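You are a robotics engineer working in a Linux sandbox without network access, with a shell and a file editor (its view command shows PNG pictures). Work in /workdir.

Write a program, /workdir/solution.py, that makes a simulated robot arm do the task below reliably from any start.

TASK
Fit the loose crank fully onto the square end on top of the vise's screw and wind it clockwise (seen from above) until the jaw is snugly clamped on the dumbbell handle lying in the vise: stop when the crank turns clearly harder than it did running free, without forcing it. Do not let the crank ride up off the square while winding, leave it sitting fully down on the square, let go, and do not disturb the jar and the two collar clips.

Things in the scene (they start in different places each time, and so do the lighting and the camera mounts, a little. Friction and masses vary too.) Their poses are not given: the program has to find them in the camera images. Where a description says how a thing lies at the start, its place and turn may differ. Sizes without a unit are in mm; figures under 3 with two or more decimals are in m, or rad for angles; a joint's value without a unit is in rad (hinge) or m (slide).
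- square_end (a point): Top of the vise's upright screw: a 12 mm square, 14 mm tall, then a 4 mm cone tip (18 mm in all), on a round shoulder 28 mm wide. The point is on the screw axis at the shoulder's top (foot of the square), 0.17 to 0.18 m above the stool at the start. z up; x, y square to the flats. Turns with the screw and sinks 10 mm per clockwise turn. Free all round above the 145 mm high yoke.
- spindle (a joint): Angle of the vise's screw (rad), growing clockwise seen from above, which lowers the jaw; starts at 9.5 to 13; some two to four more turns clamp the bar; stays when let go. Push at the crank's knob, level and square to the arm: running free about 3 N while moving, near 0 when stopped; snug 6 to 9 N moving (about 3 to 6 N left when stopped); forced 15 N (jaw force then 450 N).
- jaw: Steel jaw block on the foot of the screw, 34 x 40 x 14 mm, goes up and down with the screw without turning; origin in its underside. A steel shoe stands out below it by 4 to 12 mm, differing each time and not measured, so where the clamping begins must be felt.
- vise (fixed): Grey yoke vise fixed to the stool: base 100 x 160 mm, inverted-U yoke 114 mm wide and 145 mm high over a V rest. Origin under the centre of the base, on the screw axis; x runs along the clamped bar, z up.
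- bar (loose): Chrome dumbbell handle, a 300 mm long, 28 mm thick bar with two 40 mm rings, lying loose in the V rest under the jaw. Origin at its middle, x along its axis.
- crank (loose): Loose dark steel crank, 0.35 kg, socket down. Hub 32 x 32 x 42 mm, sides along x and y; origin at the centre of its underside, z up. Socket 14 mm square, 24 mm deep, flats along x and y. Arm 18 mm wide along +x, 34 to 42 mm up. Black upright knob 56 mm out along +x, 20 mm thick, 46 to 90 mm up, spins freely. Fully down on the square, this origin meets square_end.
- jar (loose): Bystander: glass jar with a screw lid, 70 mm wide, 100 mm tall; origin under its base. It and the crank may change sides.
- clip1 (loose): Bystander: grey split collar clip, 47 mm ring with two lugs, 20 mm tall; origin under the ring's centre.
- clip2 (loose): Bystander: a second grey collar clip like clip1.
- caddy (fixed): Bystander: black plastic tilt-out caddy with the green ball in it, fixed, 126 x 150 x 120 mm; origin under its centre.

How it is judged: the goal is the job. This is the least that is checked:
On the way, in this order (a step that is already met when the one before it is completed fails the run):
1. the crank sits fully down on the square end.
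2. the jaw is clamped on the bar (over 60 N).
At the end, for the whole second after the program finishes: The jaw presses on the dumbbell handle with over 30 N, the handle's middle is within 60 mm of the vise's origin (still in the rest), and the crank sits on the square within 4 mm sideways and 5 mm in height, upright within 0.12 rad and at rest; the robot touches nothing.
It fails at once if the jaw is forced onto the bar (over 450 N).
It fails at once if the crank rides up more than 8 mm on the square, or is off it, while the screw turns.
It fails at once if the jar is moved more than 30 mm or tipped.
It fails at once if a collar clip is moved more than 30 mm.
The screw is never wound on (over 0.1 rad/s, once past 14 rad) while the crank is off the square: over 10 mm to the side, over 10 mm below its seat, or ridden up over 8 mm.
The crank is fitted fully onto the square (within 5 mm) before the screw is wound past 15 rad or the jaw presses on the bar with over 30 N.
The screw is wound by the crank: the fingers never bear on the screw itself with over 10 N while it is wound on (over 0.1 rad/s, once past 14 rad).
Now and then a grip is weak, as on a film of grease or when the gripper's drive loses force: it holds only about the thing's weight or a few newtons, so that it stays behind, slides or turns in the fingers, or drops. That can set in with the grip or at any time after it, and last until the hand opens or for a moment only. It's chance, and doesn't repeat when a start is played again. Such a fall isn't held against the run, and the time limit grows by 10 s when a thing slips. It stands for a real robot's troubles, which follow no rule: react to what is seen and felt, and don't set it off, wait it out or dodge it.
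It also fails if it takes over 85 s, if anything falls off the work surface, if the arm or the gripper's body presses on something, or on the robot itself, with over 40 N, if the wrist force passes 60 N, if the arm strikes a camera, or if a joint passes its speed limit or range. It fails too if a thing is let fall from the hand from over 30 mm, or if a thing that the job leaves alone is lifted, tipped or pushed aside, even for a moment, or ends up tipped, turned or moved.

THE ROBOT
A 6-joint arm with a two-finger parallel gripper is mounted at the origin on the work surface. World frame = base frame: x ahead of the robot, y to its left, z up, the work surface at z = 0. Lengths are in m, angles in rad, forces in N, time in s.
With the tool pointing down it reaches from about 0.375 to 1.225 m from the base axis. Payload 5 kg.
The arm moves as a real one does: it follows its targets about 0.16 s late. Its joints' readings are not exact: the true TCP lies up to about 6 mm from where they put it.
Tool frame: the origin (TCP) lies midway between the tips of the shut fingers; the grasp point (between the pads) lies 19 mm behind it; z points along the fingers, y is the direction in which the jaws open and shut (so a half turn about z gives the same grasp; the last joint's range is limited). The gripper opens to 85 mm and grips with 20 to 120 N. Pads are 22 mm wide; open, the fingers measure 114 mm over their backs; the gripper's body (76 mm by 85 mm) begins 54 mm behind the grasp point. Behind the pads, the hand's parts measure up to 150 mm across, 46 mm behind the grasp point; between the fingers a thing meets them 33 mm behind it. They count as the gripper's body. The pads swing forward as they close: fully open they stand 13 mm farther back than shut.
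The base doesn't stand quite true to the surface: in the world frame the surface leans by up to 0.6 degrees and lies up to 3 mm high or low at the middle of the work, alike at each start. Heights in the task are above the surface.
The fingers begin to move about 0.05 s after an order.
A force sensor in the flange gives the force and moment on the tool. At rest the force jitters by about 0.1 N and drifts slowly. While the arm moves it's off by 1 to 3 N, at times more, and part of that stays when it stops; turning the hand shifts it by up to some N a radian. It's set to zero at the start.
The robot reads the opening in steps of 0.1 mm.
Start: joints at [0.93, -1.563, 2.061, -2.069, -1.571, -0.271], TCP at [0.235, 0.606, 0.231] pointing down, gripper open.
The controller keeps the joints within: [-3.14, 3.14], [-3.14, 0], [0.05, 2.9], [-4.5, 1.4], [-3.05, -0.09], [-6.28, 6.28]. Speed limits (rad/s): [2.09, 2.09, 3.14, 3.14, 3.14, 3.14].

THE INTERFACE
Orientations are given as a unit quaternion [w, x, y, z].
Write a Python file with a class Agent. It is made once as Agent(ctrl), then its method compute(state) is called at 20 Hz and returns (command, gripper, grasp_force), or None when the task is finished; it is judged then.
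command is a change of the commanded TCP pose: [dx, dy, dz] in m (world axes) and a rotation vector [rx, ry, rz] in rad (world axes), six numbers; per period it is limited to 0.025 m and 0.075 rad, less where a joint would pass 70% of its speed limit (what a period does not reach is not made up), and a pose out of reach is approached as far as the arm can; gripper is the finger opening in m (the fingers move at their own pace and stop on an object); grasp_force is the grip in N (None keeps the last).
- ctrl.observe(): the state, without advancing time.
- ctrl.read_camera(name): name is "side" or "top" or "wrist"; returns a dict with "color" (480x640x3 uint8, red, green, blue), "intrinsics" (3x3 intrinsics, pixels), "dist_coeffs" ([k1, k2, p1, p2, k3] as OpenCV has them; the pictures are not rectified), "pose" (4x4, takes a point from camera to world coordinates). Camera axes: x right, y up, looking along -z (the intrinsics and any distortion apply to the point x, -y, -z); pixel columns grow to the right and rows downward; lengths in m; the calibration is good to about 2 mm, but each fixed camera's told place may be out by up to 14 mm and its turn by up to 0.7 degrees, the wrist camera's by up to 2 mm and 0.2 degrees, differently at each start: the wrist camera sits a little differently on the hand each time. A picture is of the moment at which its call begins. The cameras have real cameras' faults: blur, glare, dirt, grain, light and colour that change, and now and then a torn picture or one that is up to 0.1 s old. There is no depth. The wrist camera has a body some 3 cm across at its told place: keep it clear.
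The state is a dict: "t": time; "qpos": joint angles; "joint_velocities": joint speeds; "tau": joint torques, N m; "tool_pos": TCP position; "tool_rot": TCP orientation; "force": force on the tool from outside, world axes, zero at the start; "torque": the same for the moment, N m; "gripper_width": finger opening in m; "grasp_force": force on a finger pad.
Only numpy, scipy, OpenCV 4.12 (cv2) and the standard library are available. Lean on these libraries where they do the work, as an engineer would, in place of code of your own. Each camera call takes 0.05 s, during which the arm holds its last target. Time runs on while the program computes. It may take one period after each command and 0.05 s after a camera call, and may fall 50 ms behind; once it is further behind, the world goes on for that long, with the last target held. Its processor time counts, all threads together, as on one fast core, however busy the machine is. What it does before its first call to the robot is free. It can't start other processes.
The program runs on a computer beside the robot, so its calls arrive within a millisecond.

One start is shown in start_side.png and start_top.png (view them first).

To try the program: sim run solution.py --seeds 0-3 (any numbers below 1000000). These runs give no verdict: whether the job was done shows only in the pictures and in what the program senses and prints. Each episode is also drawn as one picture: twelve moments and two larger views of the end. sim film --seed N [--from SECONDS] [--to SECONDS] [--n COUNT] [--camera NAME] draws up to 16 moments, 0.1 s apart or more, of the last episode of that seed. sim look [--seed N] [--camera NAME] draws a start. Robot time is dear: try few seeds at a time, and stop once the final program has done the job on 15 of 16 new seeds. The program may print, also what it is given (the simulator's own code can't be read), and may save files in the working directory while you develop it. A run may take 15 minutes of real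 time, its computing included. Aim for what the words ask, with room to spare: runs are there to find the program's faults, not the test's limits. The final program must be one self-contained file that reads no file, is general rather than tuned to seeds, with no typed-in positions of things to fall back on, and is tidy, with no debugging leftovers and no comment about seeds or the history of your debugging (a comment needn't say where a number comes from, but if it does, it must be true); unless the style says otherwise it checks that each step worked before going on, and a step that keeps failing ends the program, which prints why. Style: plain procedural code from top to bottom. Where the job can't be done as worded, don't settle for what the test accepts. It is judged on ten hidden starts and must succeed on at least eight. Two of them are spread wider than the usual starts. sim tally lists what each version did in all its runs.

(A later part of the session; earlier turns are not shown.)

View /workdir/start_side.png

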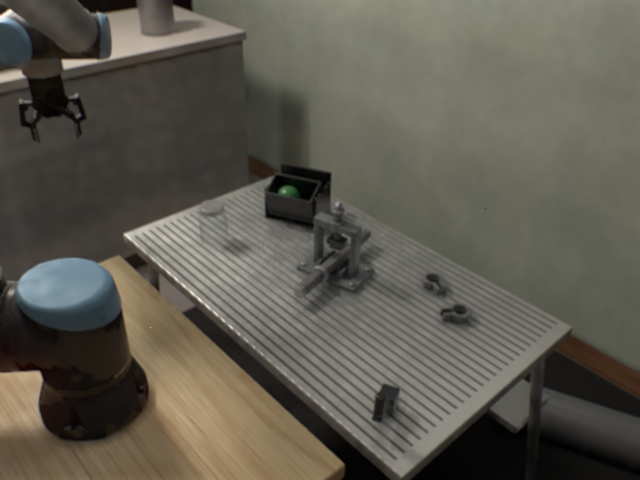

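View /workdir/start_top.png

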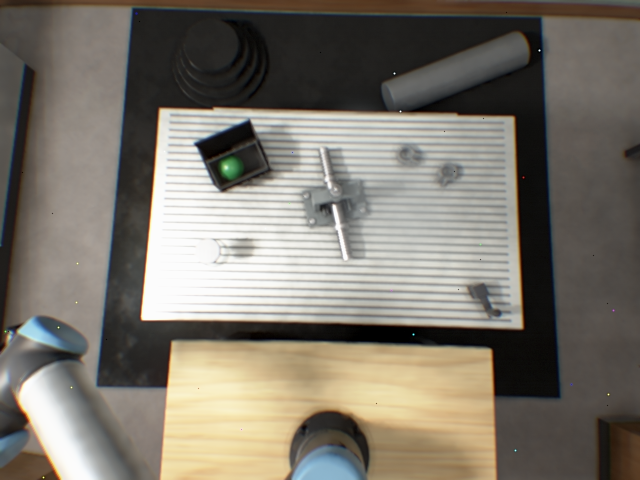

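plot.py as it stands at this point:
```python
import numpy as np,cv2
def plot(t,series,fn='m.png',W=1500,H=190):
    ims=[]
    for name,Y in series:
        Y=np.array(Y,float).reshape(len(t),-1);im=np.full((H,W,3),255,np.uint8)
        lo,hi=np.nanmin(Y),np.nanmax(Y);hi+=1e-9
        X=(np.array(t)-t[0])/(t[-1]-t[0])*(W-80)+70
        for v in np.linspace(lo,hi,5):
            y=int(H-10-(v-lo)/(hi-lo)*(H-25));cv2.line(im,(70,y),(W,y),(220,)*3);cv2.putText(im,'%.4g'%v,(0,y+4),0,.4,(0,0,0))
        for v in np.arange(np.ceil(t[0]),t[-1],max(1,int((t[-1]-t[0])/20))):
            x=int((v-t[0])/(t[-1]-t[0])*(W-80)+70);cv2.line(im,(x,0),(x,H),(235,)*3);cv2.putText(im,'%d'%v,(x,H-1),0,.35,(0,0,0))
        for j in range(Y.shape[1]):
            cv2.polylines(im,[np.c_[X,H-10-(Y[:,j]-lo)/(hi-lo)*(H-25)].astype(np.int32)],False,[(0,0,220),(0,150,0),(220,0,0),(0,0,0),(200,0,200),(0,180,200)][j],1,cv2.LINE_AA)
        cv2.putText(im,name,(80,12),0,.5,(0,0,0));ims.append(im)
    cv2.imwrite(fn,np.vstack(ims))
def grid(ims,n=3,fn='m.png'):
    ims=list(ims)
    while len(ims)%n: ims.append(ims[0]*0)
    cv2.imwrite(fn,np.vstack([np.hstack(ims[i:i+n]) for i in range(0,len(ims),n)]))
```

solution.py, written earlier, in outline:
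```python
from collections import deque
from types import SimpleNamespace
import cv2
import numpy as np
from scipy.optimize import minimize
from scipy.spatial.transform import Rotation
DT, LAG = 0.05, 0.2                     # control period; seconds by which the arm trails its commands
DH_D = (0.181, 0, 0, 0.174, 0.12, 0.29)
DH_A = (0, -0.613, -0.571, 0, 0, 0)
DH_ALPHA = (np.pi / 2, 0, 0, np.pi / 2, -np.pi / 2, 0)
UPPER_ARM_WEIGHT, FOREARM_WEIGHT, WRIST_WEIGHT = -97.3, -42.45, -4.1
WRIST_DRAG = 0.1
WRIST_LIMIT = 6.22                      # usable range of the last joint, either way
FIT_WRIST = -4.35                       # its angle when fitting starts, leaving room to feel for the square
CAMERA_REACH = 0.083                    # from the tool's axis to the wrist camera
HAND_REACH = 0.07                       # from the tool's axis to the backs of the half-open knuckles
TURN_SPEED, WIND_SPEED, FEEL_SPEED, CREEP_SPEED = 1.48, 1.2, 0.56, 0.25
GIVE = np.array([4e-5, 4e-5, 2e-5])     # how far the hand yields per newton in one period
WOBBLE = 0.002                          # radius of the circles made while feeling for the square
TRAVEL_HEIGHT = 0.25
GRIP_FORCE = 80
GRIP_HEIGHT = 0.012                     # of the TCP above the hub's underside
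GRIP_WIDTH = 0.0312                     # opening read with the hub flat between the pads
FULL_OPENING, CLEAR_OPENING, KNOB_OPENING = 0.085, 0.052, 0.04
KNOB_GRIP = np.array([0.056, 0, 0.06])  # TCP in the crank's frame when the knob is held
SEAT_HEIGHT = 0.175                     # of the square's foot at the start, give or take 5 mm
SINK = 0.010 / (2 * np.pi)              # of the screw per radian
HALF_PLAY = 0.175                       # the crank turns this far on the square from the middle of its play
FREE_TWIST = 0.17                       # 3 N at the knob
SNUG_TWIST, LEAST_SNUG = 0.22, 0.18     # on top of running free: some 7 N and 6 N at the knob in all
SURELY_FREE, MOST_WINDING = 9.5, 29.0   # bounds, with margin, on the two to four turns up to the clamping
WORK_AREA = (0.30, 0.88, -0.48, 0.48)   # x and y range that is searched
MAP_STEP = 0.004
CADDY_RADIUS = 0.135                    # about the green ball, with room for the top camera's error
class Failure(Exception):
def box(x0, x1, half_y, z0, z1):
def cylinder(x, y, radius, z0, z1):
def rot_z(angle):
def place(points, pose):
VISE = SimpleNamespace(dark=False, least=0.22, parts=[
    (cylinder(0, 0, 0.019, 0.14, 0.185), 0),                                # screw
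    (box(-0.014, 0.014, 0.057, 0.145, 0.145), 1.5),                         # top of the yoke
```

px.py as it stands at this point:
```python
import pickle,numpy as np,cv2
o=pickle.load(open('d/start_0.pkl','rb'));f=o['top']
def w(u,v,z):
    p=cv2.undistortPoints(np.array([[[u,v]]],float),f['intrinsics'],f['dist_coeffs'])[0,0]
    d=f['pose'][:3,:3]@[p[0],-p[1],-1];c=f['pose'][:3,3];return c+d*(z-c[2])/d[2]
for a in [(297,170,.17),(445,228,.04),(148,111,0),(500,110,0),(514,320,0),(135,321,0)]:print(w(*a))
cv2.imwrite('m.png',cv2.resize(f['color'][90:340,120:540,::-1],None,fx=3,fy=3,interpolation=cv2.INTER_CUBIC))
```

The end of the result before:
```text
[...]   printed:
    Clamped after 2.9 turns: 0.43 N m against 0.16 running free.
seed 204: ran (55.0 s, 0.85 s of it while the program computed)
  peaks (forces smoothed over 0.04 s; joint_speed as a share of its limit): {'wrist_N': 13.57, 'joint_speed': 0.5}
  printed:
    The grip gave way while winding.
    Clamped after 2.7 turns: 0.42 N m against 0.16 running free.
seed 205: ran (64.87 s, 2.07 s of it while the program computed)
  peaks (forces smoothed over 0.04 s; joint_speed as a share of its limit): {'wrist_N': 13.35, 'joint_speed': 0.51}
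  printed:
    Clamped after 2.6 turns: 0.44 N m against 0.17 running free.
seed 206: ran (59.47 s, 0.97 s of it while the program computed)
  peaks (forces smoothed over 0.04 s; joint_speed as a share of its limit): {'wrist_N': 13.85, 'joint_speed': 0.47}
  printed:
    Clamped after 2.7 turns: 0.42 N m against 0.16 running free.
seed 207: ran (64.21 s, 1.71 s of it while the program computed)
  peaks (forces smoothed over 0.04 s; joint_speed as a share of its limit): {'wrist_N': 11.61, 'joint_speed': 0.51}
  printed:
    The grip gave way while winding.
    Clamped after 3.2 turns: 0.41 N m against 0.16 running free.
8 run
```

```bash
cd /workdir; sim run solution.py --seeds 208-215 | grep -v drawn; python3 - <<'E'
import glob,cv2,numpy as np
from plot import grid
ims=[]
for s in range(200,216):
    im=cv2.imread(sorted(glob.glob(f'pics/film_*_{s}.png'))[-1])[675:];im=cv2.resize(im,(640,240),interpolation=cv2.INTER_AREA);cv2.putText(im,str(s),(5,230),0,.7,(0,255,255),2);ims.append(im)
grid(ims,3)
E
```

View /workdir/m.png

```text
seed 208: ran (21.62 s, 1.77 s of it while the program computed)
  peaks (forces smoothed over 0.04 s; joint_speed as a share of its limit): {'wrist_N': 1.89, 'joint_speed': 0.49}
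  printed:
    Stopped: the vise was not found.
seed 209: ran (61.84 s, 1.09 s of it while the program computed)
  peaks (forces smoothed over 0.04 s; joint_speed as a share of its limit): {'wrist_N': 14.51, 'joint_speed': 0.5}
  printed:
    Clamped after 2.5 turns: 0.44 N m against 0.16 running free.
seed 210: ran (47.95 s, 0.85 s of it while the program computed)
  peaks (forces smoothed over 0.04 s; joint_speed as a share of its limit): {'wrist_N': 16.81, 'joint_speed': 0.5}
  printed:
    Clamped after 2.2 turns: 0.43 N m against 0.17 running free.
seed 211: ran (11.97 s, 1.62 s of it while the program computed)
  peaks (forces smoothed over 0.04 s; joint_speed as a share of its limit): {'wrist_N': 1.91, 'joint_speed': 0.62}
  printed:
    Stopped: the vise was not found.
seed 212: ran (11.29 s, 1.69 s of it while the program computed)
  peaks (forces smoothed over 0.04 s; joint_speed as a share of its limit): {'wrist_N': 1.9, 'joint_speed': 0.58}
  printed:
    Stopped: the vise was not found.
seed 213: ran (12.82 s, 1.68 s of it while the program computed)
  peaks (forces smoothed over 0.04 s; joint_speed as a share of its limit): {'wrist_N': 1.92, 'joint_speed': 0.67}
  printed:
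    Stopped: the vise was not found.
seed 214: ran (51.98 s, 0.78 s of it while the program computed)
  peaks (forces smoothed over 0.04 s; joint_speed as a share of its limit): {'wrist_N': 14.99, 'joint_speed': 0.5}
  printed:
    Clamped after 2.7 turns: 0.40 N m against 0.16 running free.
seed 215: ran (51.64 s, 0.79 s of it while the program computed)
  peaks (forces smoothed over 0.04 s; joint_speed as a share of its limit): {'wrist_N': 13.95, 'joint_speed': 0.48}
  printed:
    Clamped after 2.8 turns: 0.41 N m against 0.16 running free.
8 run
```

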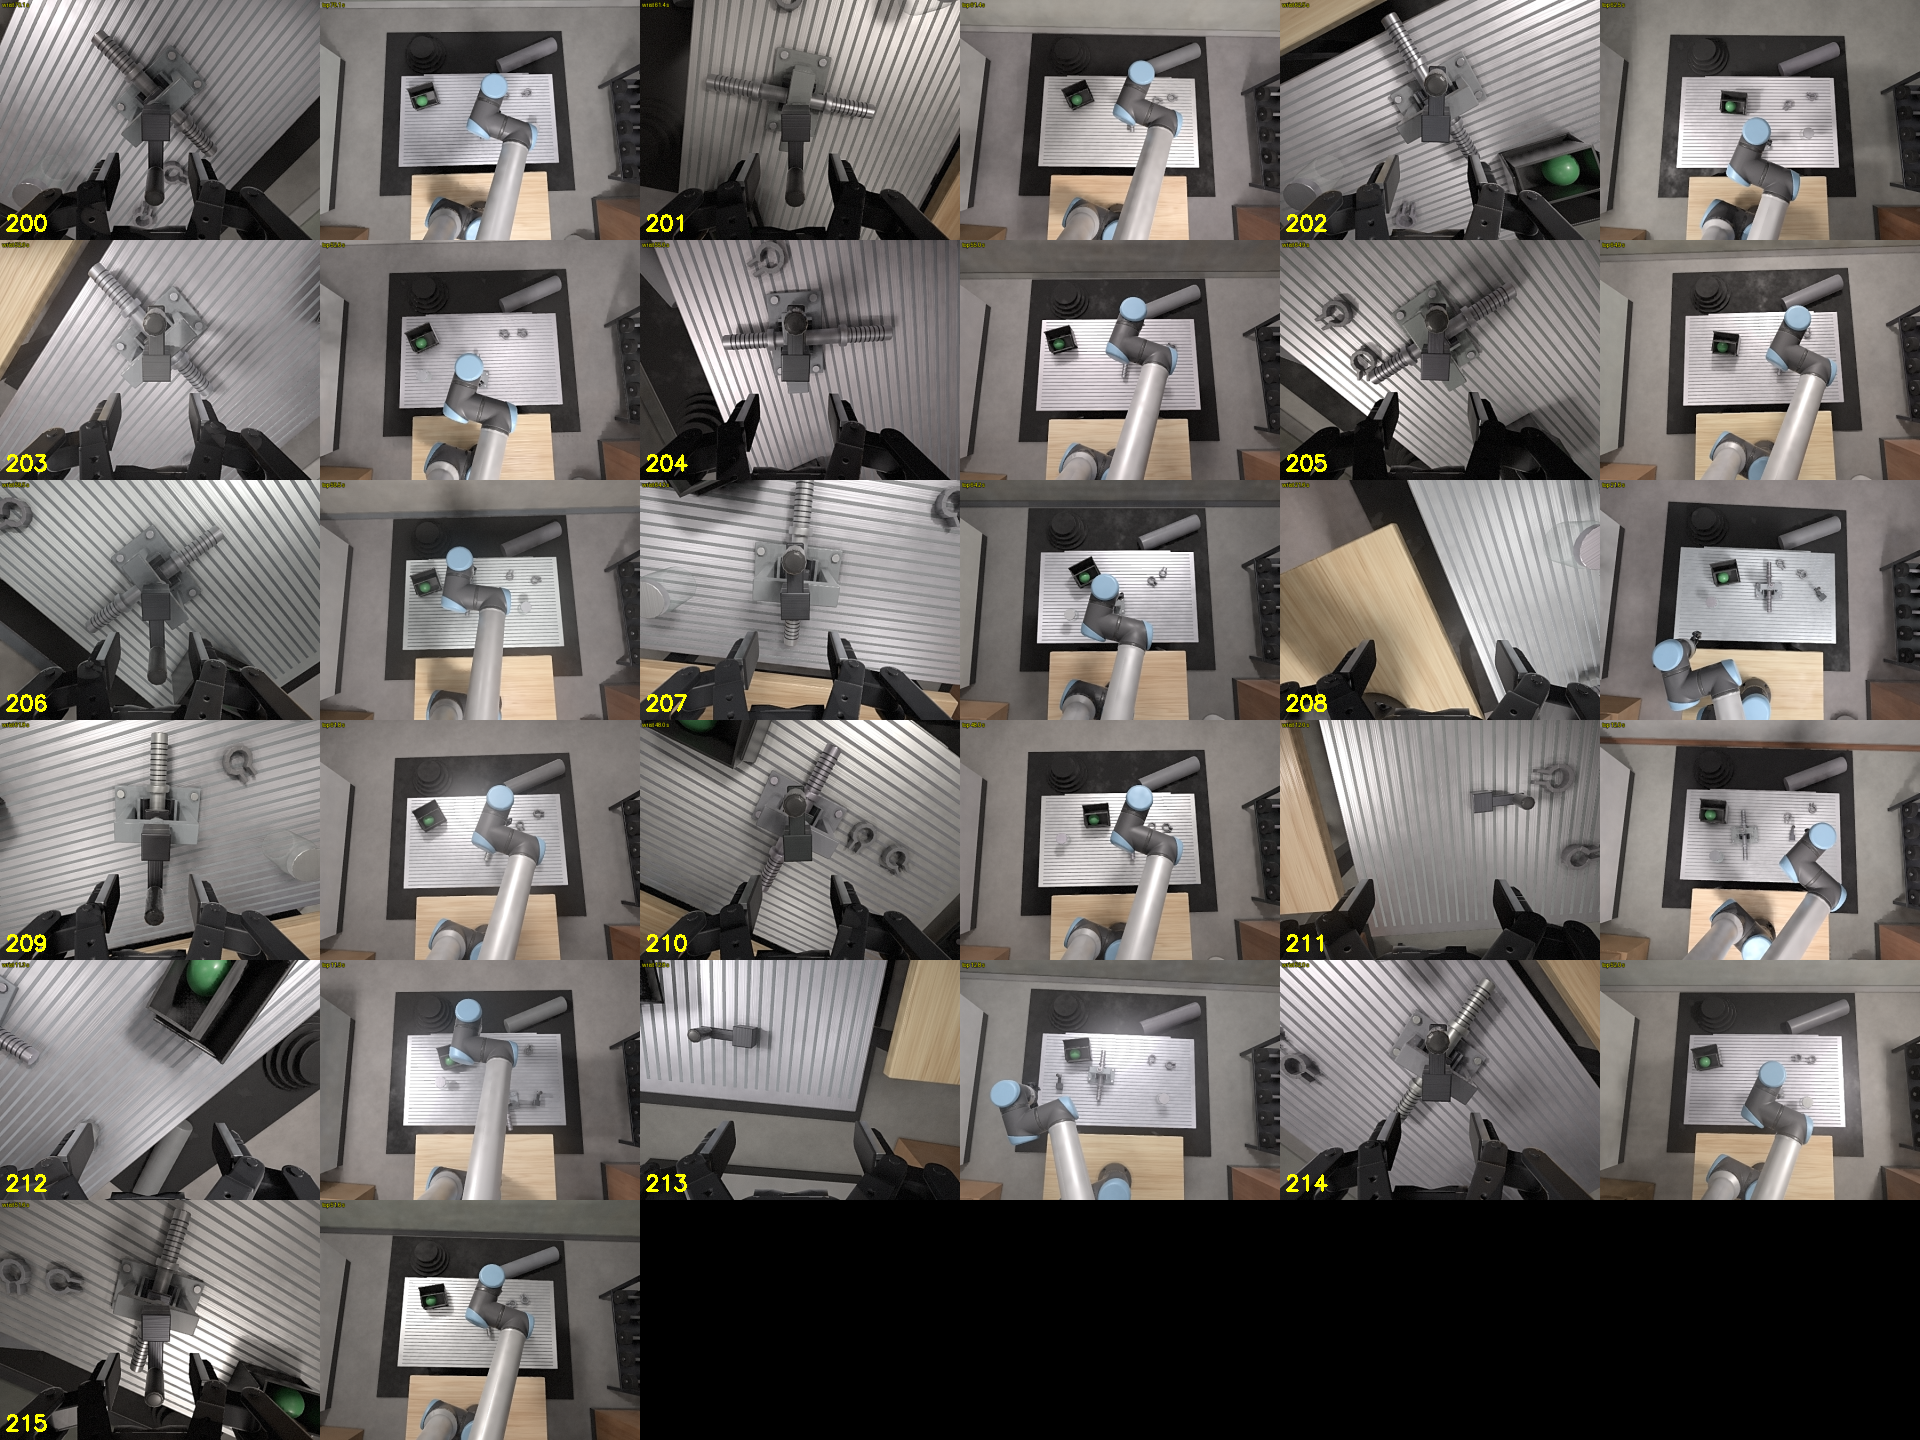

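```bash
cd /workdir; cat > col.py <<'E'

def job(arm):
    plan = plan_view(look(arm, "top"));ball = ball_place(plan);V=vise_places(plan, ball);print(np.array(V))
    guess=V[0];yaw=guess[3]+np.pi/2
    for side in (0,np.pi):
        yield from move(arm, over(guess, TRAVEL_HEIGHT, yaw + side, 0.03), yaw + side);print(locate([look(arm)],VISE,guess,.07,.36))
E
cat solution.py col.py dbg.py > c.py; for s in 208 211 212 213 200 205 207; do sim run c.py --seeds $s | grep -vE 'drawn|peaks|printed|1 run'; done; python3 - <<'E'
import pickle
from plot import grid
import cv2
ims=[]
for k in range(47,54):
    L,F=pickle.load(open(f'/workdir/d/r{k}.pkl','rb'));ims+=[cv2.resize(f[2][0]['color'][...,::-1],(480,360),interpolation=cv2.INTER_AREA) for f in F]
grid(ims,3,'/workdir/m.png')
E
```

View /workdir/m.png

```text
seed 208: ran (7.6 s, 0.7 s of it while the program computed)
    [[ 0.604 -0.06   0.     0.   ]
     [ 0.588 -0.352  0.     0.6  ]
     [ 0.76  -0.08   0.    -0.2  ]
     [ 0.364  0.332  0.    -0.4  ]]
    (np.float32(0.28542486), array([ 0.6104, -0.0676,  0.0018,  0.0362]))
    (np.float32(0.22433132), array([ 0.611 , -0.0705,  0.0003,  0.0197]))
    log 47
seed 211: ran (8.04 s, 0.64 s of it while the program computed)
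    [[ 0.468 -0.364  0.    -0.8  ]
     [ 0.424  0.24   0.    -0.7  ]
     [ 0.652 -0.156  0.     0.3  ]
     [ 0.492 -0.176  0.    -0.1  ]]
    (np.float64(0.13628722727298737), array([ 0.474 , -0.4208,  0.0082, -1.247 ]))
    (np.float32(0.09971054), array([ 0.4883, -0.4292, -0.0064, -0.4675]))
    log 48
seed 212: ran (7.53 s, 0.63 s of it while the program computed)
    [[ 0.436 -0.14   0.     0.1  ]
     [ 0.744 -0.228  0.     0.   ]
     [ 0.448 -0.332  0.     0.8  ]
     [ 0.708  0.072  0.     0.8  ]]
    (np.float32(0.21532857), array([ 0.4394, -0.1275, -0.0041,  0.1593]))
    (np.float32(0.34556213), array([ 0.445 , -0.1215, -0.0031,  0.1533]))
    log 49
seed 213: ran (7.8 s, 0.7 s of it while the program computed)
    [[ 0.416 -0.252  0.    -0.8  ]
     [ 0.528  0.104  0.     0.8  ]
     [ 0.676 -0.248  0.    -0.5  ]
     [ 0.44   0.348  0.     0.1  ]]
    (np.float64(0.11709660291671753), array([ 0.3892, -0.2834, -0.007 , -1.1867]))
    (np.float64(0.10455752164125443), array([ 0.3908, -0.2533,  0.0078, -1.1828]))
    log 50
seed 200: ran (7.57 s, 0.72 s of it while the program computed)
    [[ 0.592 -0.056  0.    -0.2  ]
     [ 0.504 -0.32   0.     0.8  ]
     [ 0.716 -0.356  0.    -0.1  ]
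     [ 0.464  0.316  0.    -0.4  ]]
    (np.float32(0.41239396), array([ 0.5978, -0.046 , -0.0016, -0.1924]))
    (np.float32(0.33207273), array([ 0.6025, -0.0487, -0.0004, -0.1949]))
    log 51
seed 205: ran (7.53 s, 0.58 s of it while the program computed)
    [[ 0.6   -0.12   0.    -0.2  ]
     [ 0.464 -0.352  0.    -0.5  ]
     [ 0.444 -0.108  0.     0.   ]
     [ 0.548  0.336  0.    -0.7  ]]
    (np.float32(0.2910645), array([ 0.6197, -0.1251, -0.0014, -0.2213]))
    (np.float32(0.33529428), array([ 0.6261, -0.129 , -0.0042, -0.1933]))
    log 52
seed 207: ran (7.15 s, 0.6 s of it while the program computed)
    [[ 0.456  0.048  0.     0.1  ]
     [ 0.608 -0.228  0.    -0.5  ]
     [ 0.392  0.292  0.    -0.8  ]
     [ 0.404 -0.4    0.     0.5  ]]
    (np.float32(0.35740492), array([ 0.5208,  0.0408, -0.0028,  0.0292]))
    (np.float32(0.45494044), array([ 0.5276,  0.0377, -0.0036,  0.0425]))
    log 53
```

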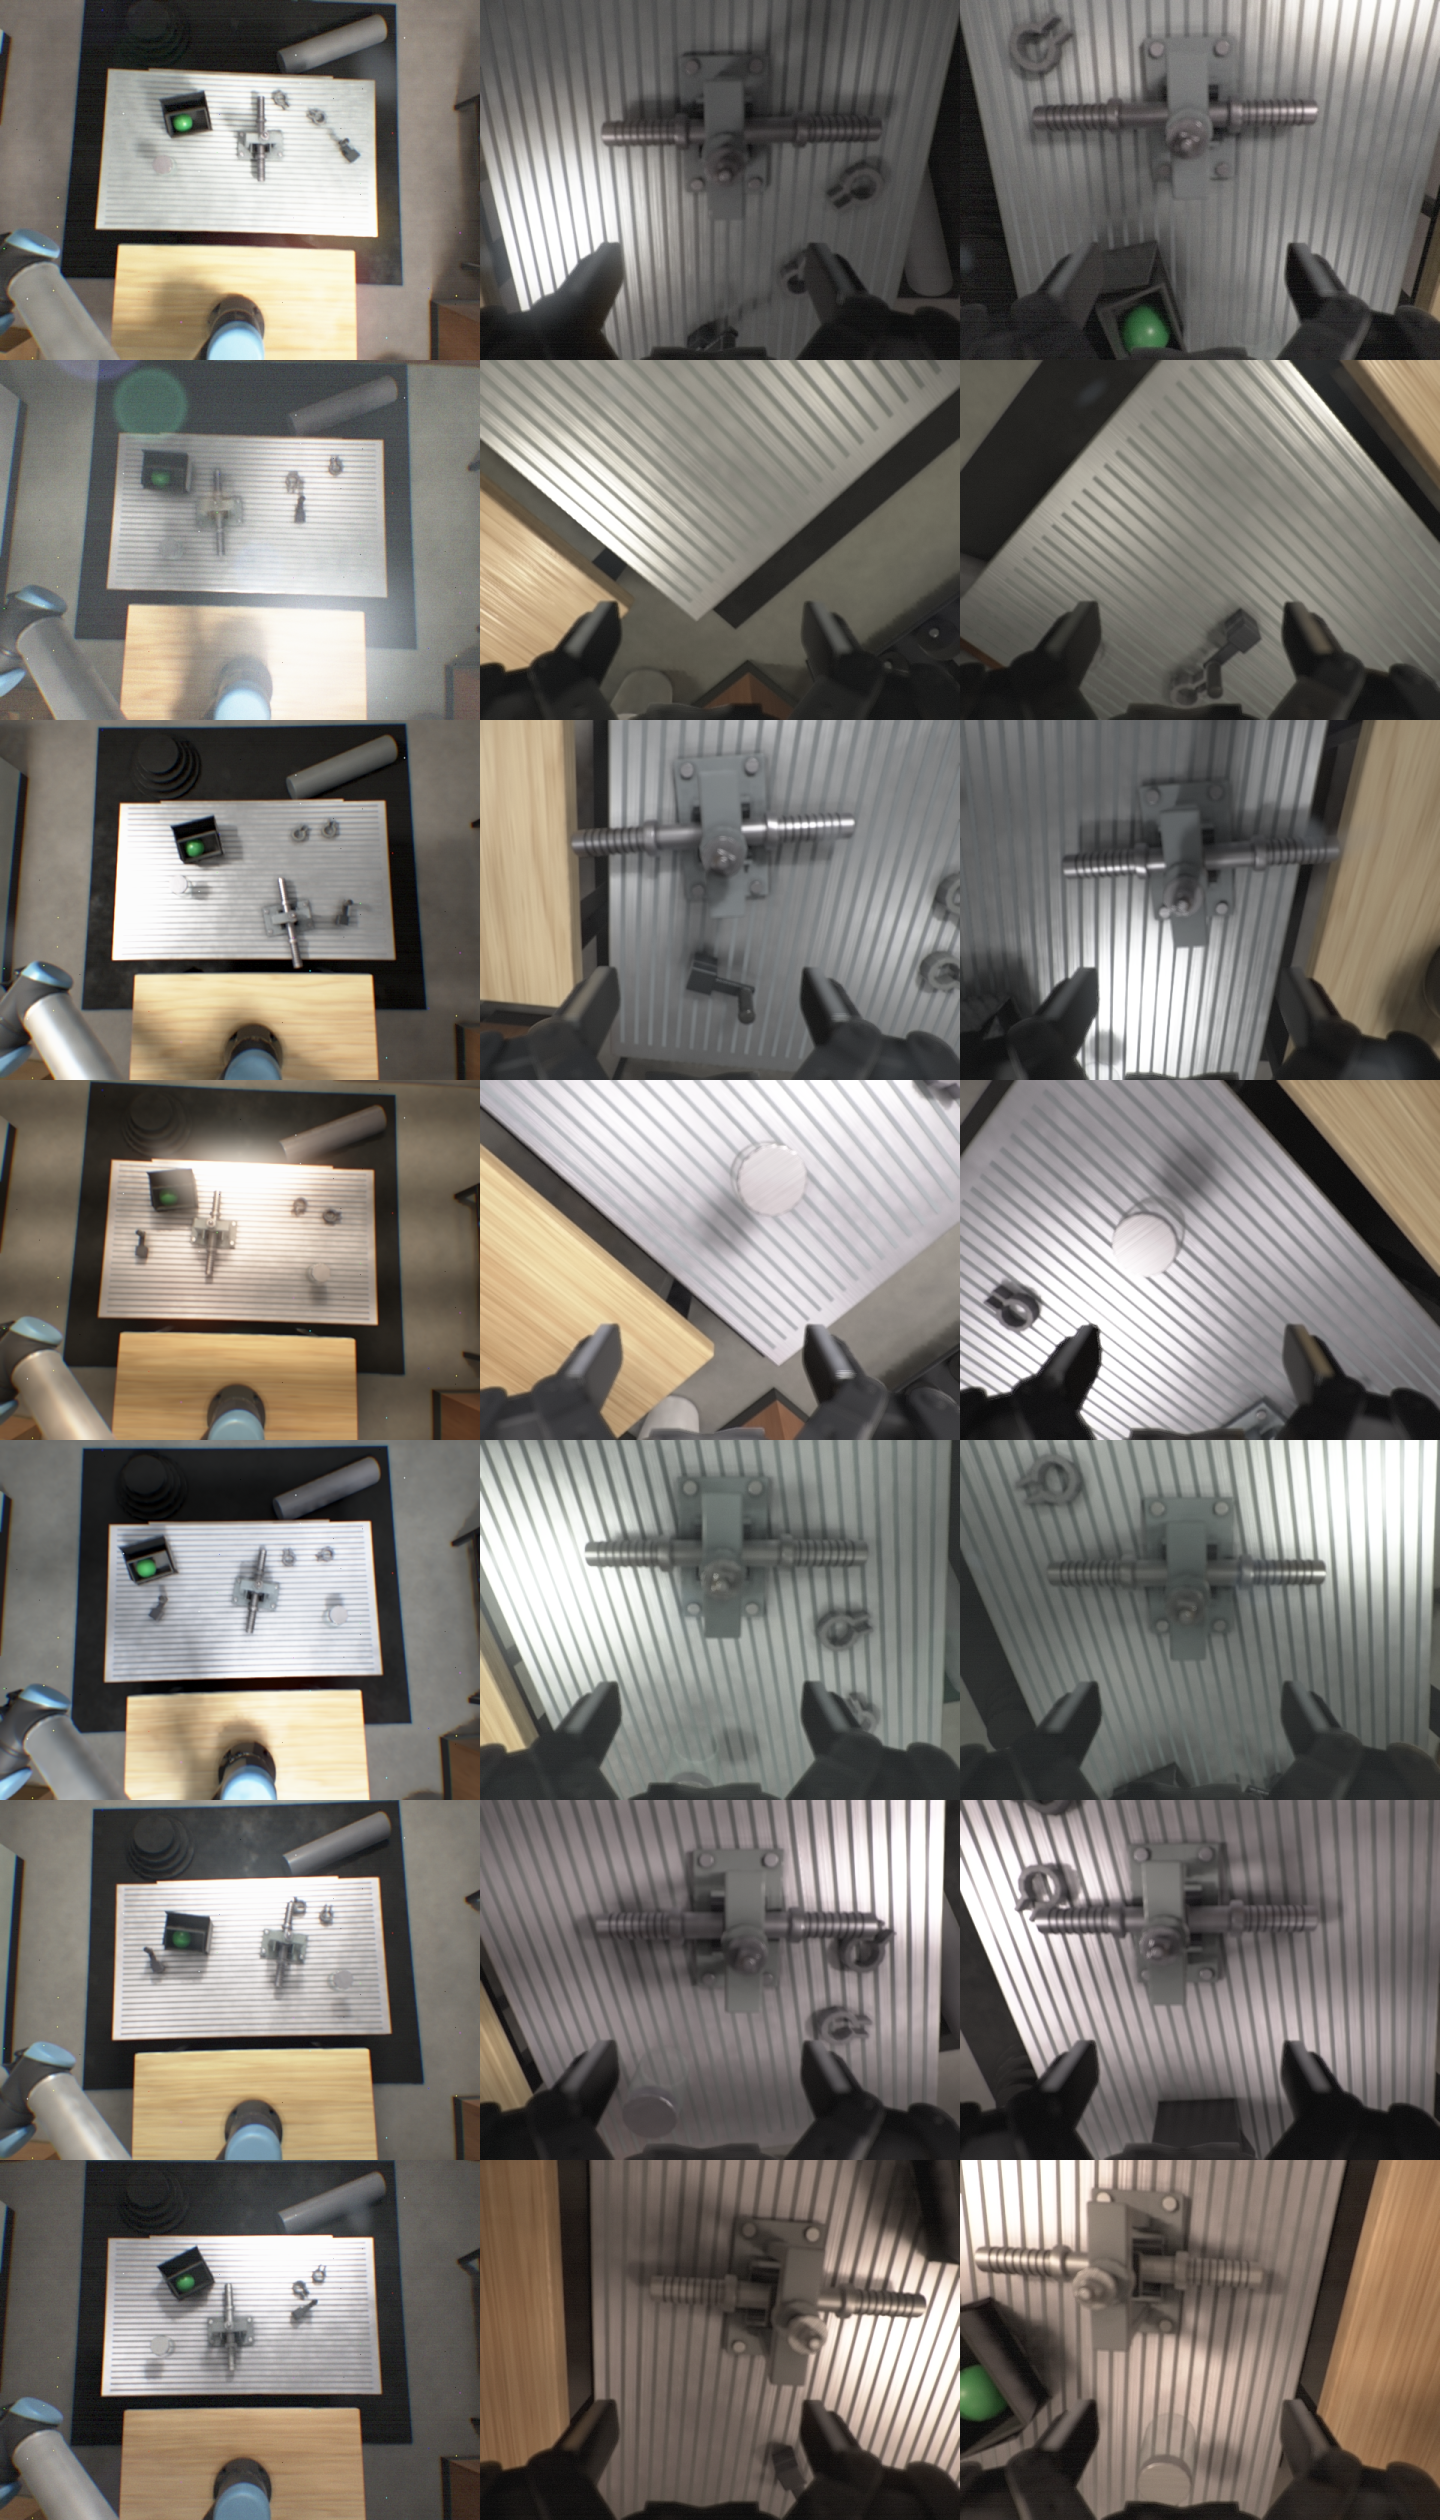

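```bash
cd /workdir; for s in $(seq 200 329); do p=$(sim look --seed $s --camera top | awk '{print $2}'); mv $p top/$s.png; done; cat > t9.py <<'E'
from solution import *;from plot import grid;import pickle,glob
from multiprocessing import Pool
f0=pickle.load(open('d/start_0.pkl','rb'))['top']
def view(fs,cam='top'):
    it=iter(fs*2);return look(SimpleNamespace(ctrl=SimpleNamespace(read_camera=lambda n:next(it)),yaw=0,camera_error=np.zeros(3)),cam)
R=[(-0.05, 0.05, 0.08), (-0.15, 0.15, 0.016)]
def cands(plan,ball):
    d=distance_map(plan,ball);keep=plan.inside*np.clip((d-.09)/.04,0,1).astype(np.float32)
    dark=darkness(plan,.18);gy=np.abs(cv2.Sobel(plan.light,cv2.CV_32F,0+1,0));gy=cv2.GaussianBlur(np.minimum(gy,.5),(0,0),1.2)
    maps=[plan.inside*np.minimum(dark,.6),keep*np.minimum(dark,.4),keep*gy,keep*(gy+.5*np.minimum(dark,.4))]
    return [best_places(plan,m.astype(np.float32),R,.155,np.linspace(-.8,.8,17),d>.13,p) for m,p in zip(maps,(.1,.3,.3,.3))]
def run(fn):
    im=cv2.imread(fn);v=view([dict(f0,color=im[...,::-1].copy())]);pl=plan_view(v);b=ball_place(pl);C=[c[0] for c in cands(pl,b)]
    im=v.color[...,::-1].astype(np.uint8).copy()
    for p,c in zip(C,[(255,0,0),(0,200,0),(0,255,255),(0,0,255)]):
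        q=project(v,place(np.array([[0,0,.035],[.1,0,.035]]),p)).astype(int);cv2.circle(im,q[0],4,c,1);cv2.line(im,q[0],q[1],c,1)
    im=im[95:335,125:535].copy();cv2.putText(im,fn,(5,230),0,.5,(255,0,0))
    return np.array(C),im
if __name__=='__main__':
    fs=sorted(glob.glob('top/*.png'));Rr=Pool(4).map(run,fs)
    bad=[im for C,im in Rr if np.ptp(C[:,:2],axis=0).max()>.035 or np.ptp(C[:,3])>.35];print(len(fs),len(bad));grid(bad[:30],5)
E
OMP_NUM_THREADS=1 python3 t9.py; cat > t10.py <<'E'
from t9 import *
def one(k):
    L,F=pickle.load(open(f'd/r{k}.pkl','rb'));o=[]
    for i,f in enumerate(F):
        st=f[3]
        if i>=3 and st['gripper_width']>.08 and .23<st['tool_pos'][2]<.26:
            y=st['qpos'][0]-st['qpos'][5];o.append(float(locate([view(f[2])],VISE,np.r_[(st['tool_pos']+rot_z(y)@[.03,0,0])[:2],0,y+np.pi/2],.07,.36)[0]))
    return o
print(np.sort(sum(Pool(4).map(one,range(5,45)),[])).round(2))
E
OMP_NUM_THREADS=1 python3 t10.py
```

View /workdir/m.png

```text
198 27
[0.13 0.13 0.13 0.14 0.14 0.14 0.14 0.15 0.15 0.15 0.15 0.15 0.16 0.16
 0.16 0.16 0.16 0.16 0.16 0.17 0.17 0.17 0.17 0.17 0.17 0.17 0.18 0.18
 0.18 0.18 0.18 0.18 0.19 0.19 0.19 0.19 0.19 0.19 0.19 0.2  0.2  0.2
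 0.2  0.2  0.2  0.2  0.2  0.2  0.2  0.2  0.21 0.21 0.21 0.21 0.21 0.21
 0.21 0.21 0.21 0.21 0.21 0.22 0.22 0.22 0.22 0.22 0.22 0.23 0.23 0.24
 0.25 0.26 0.29 0.29 0.29]
```

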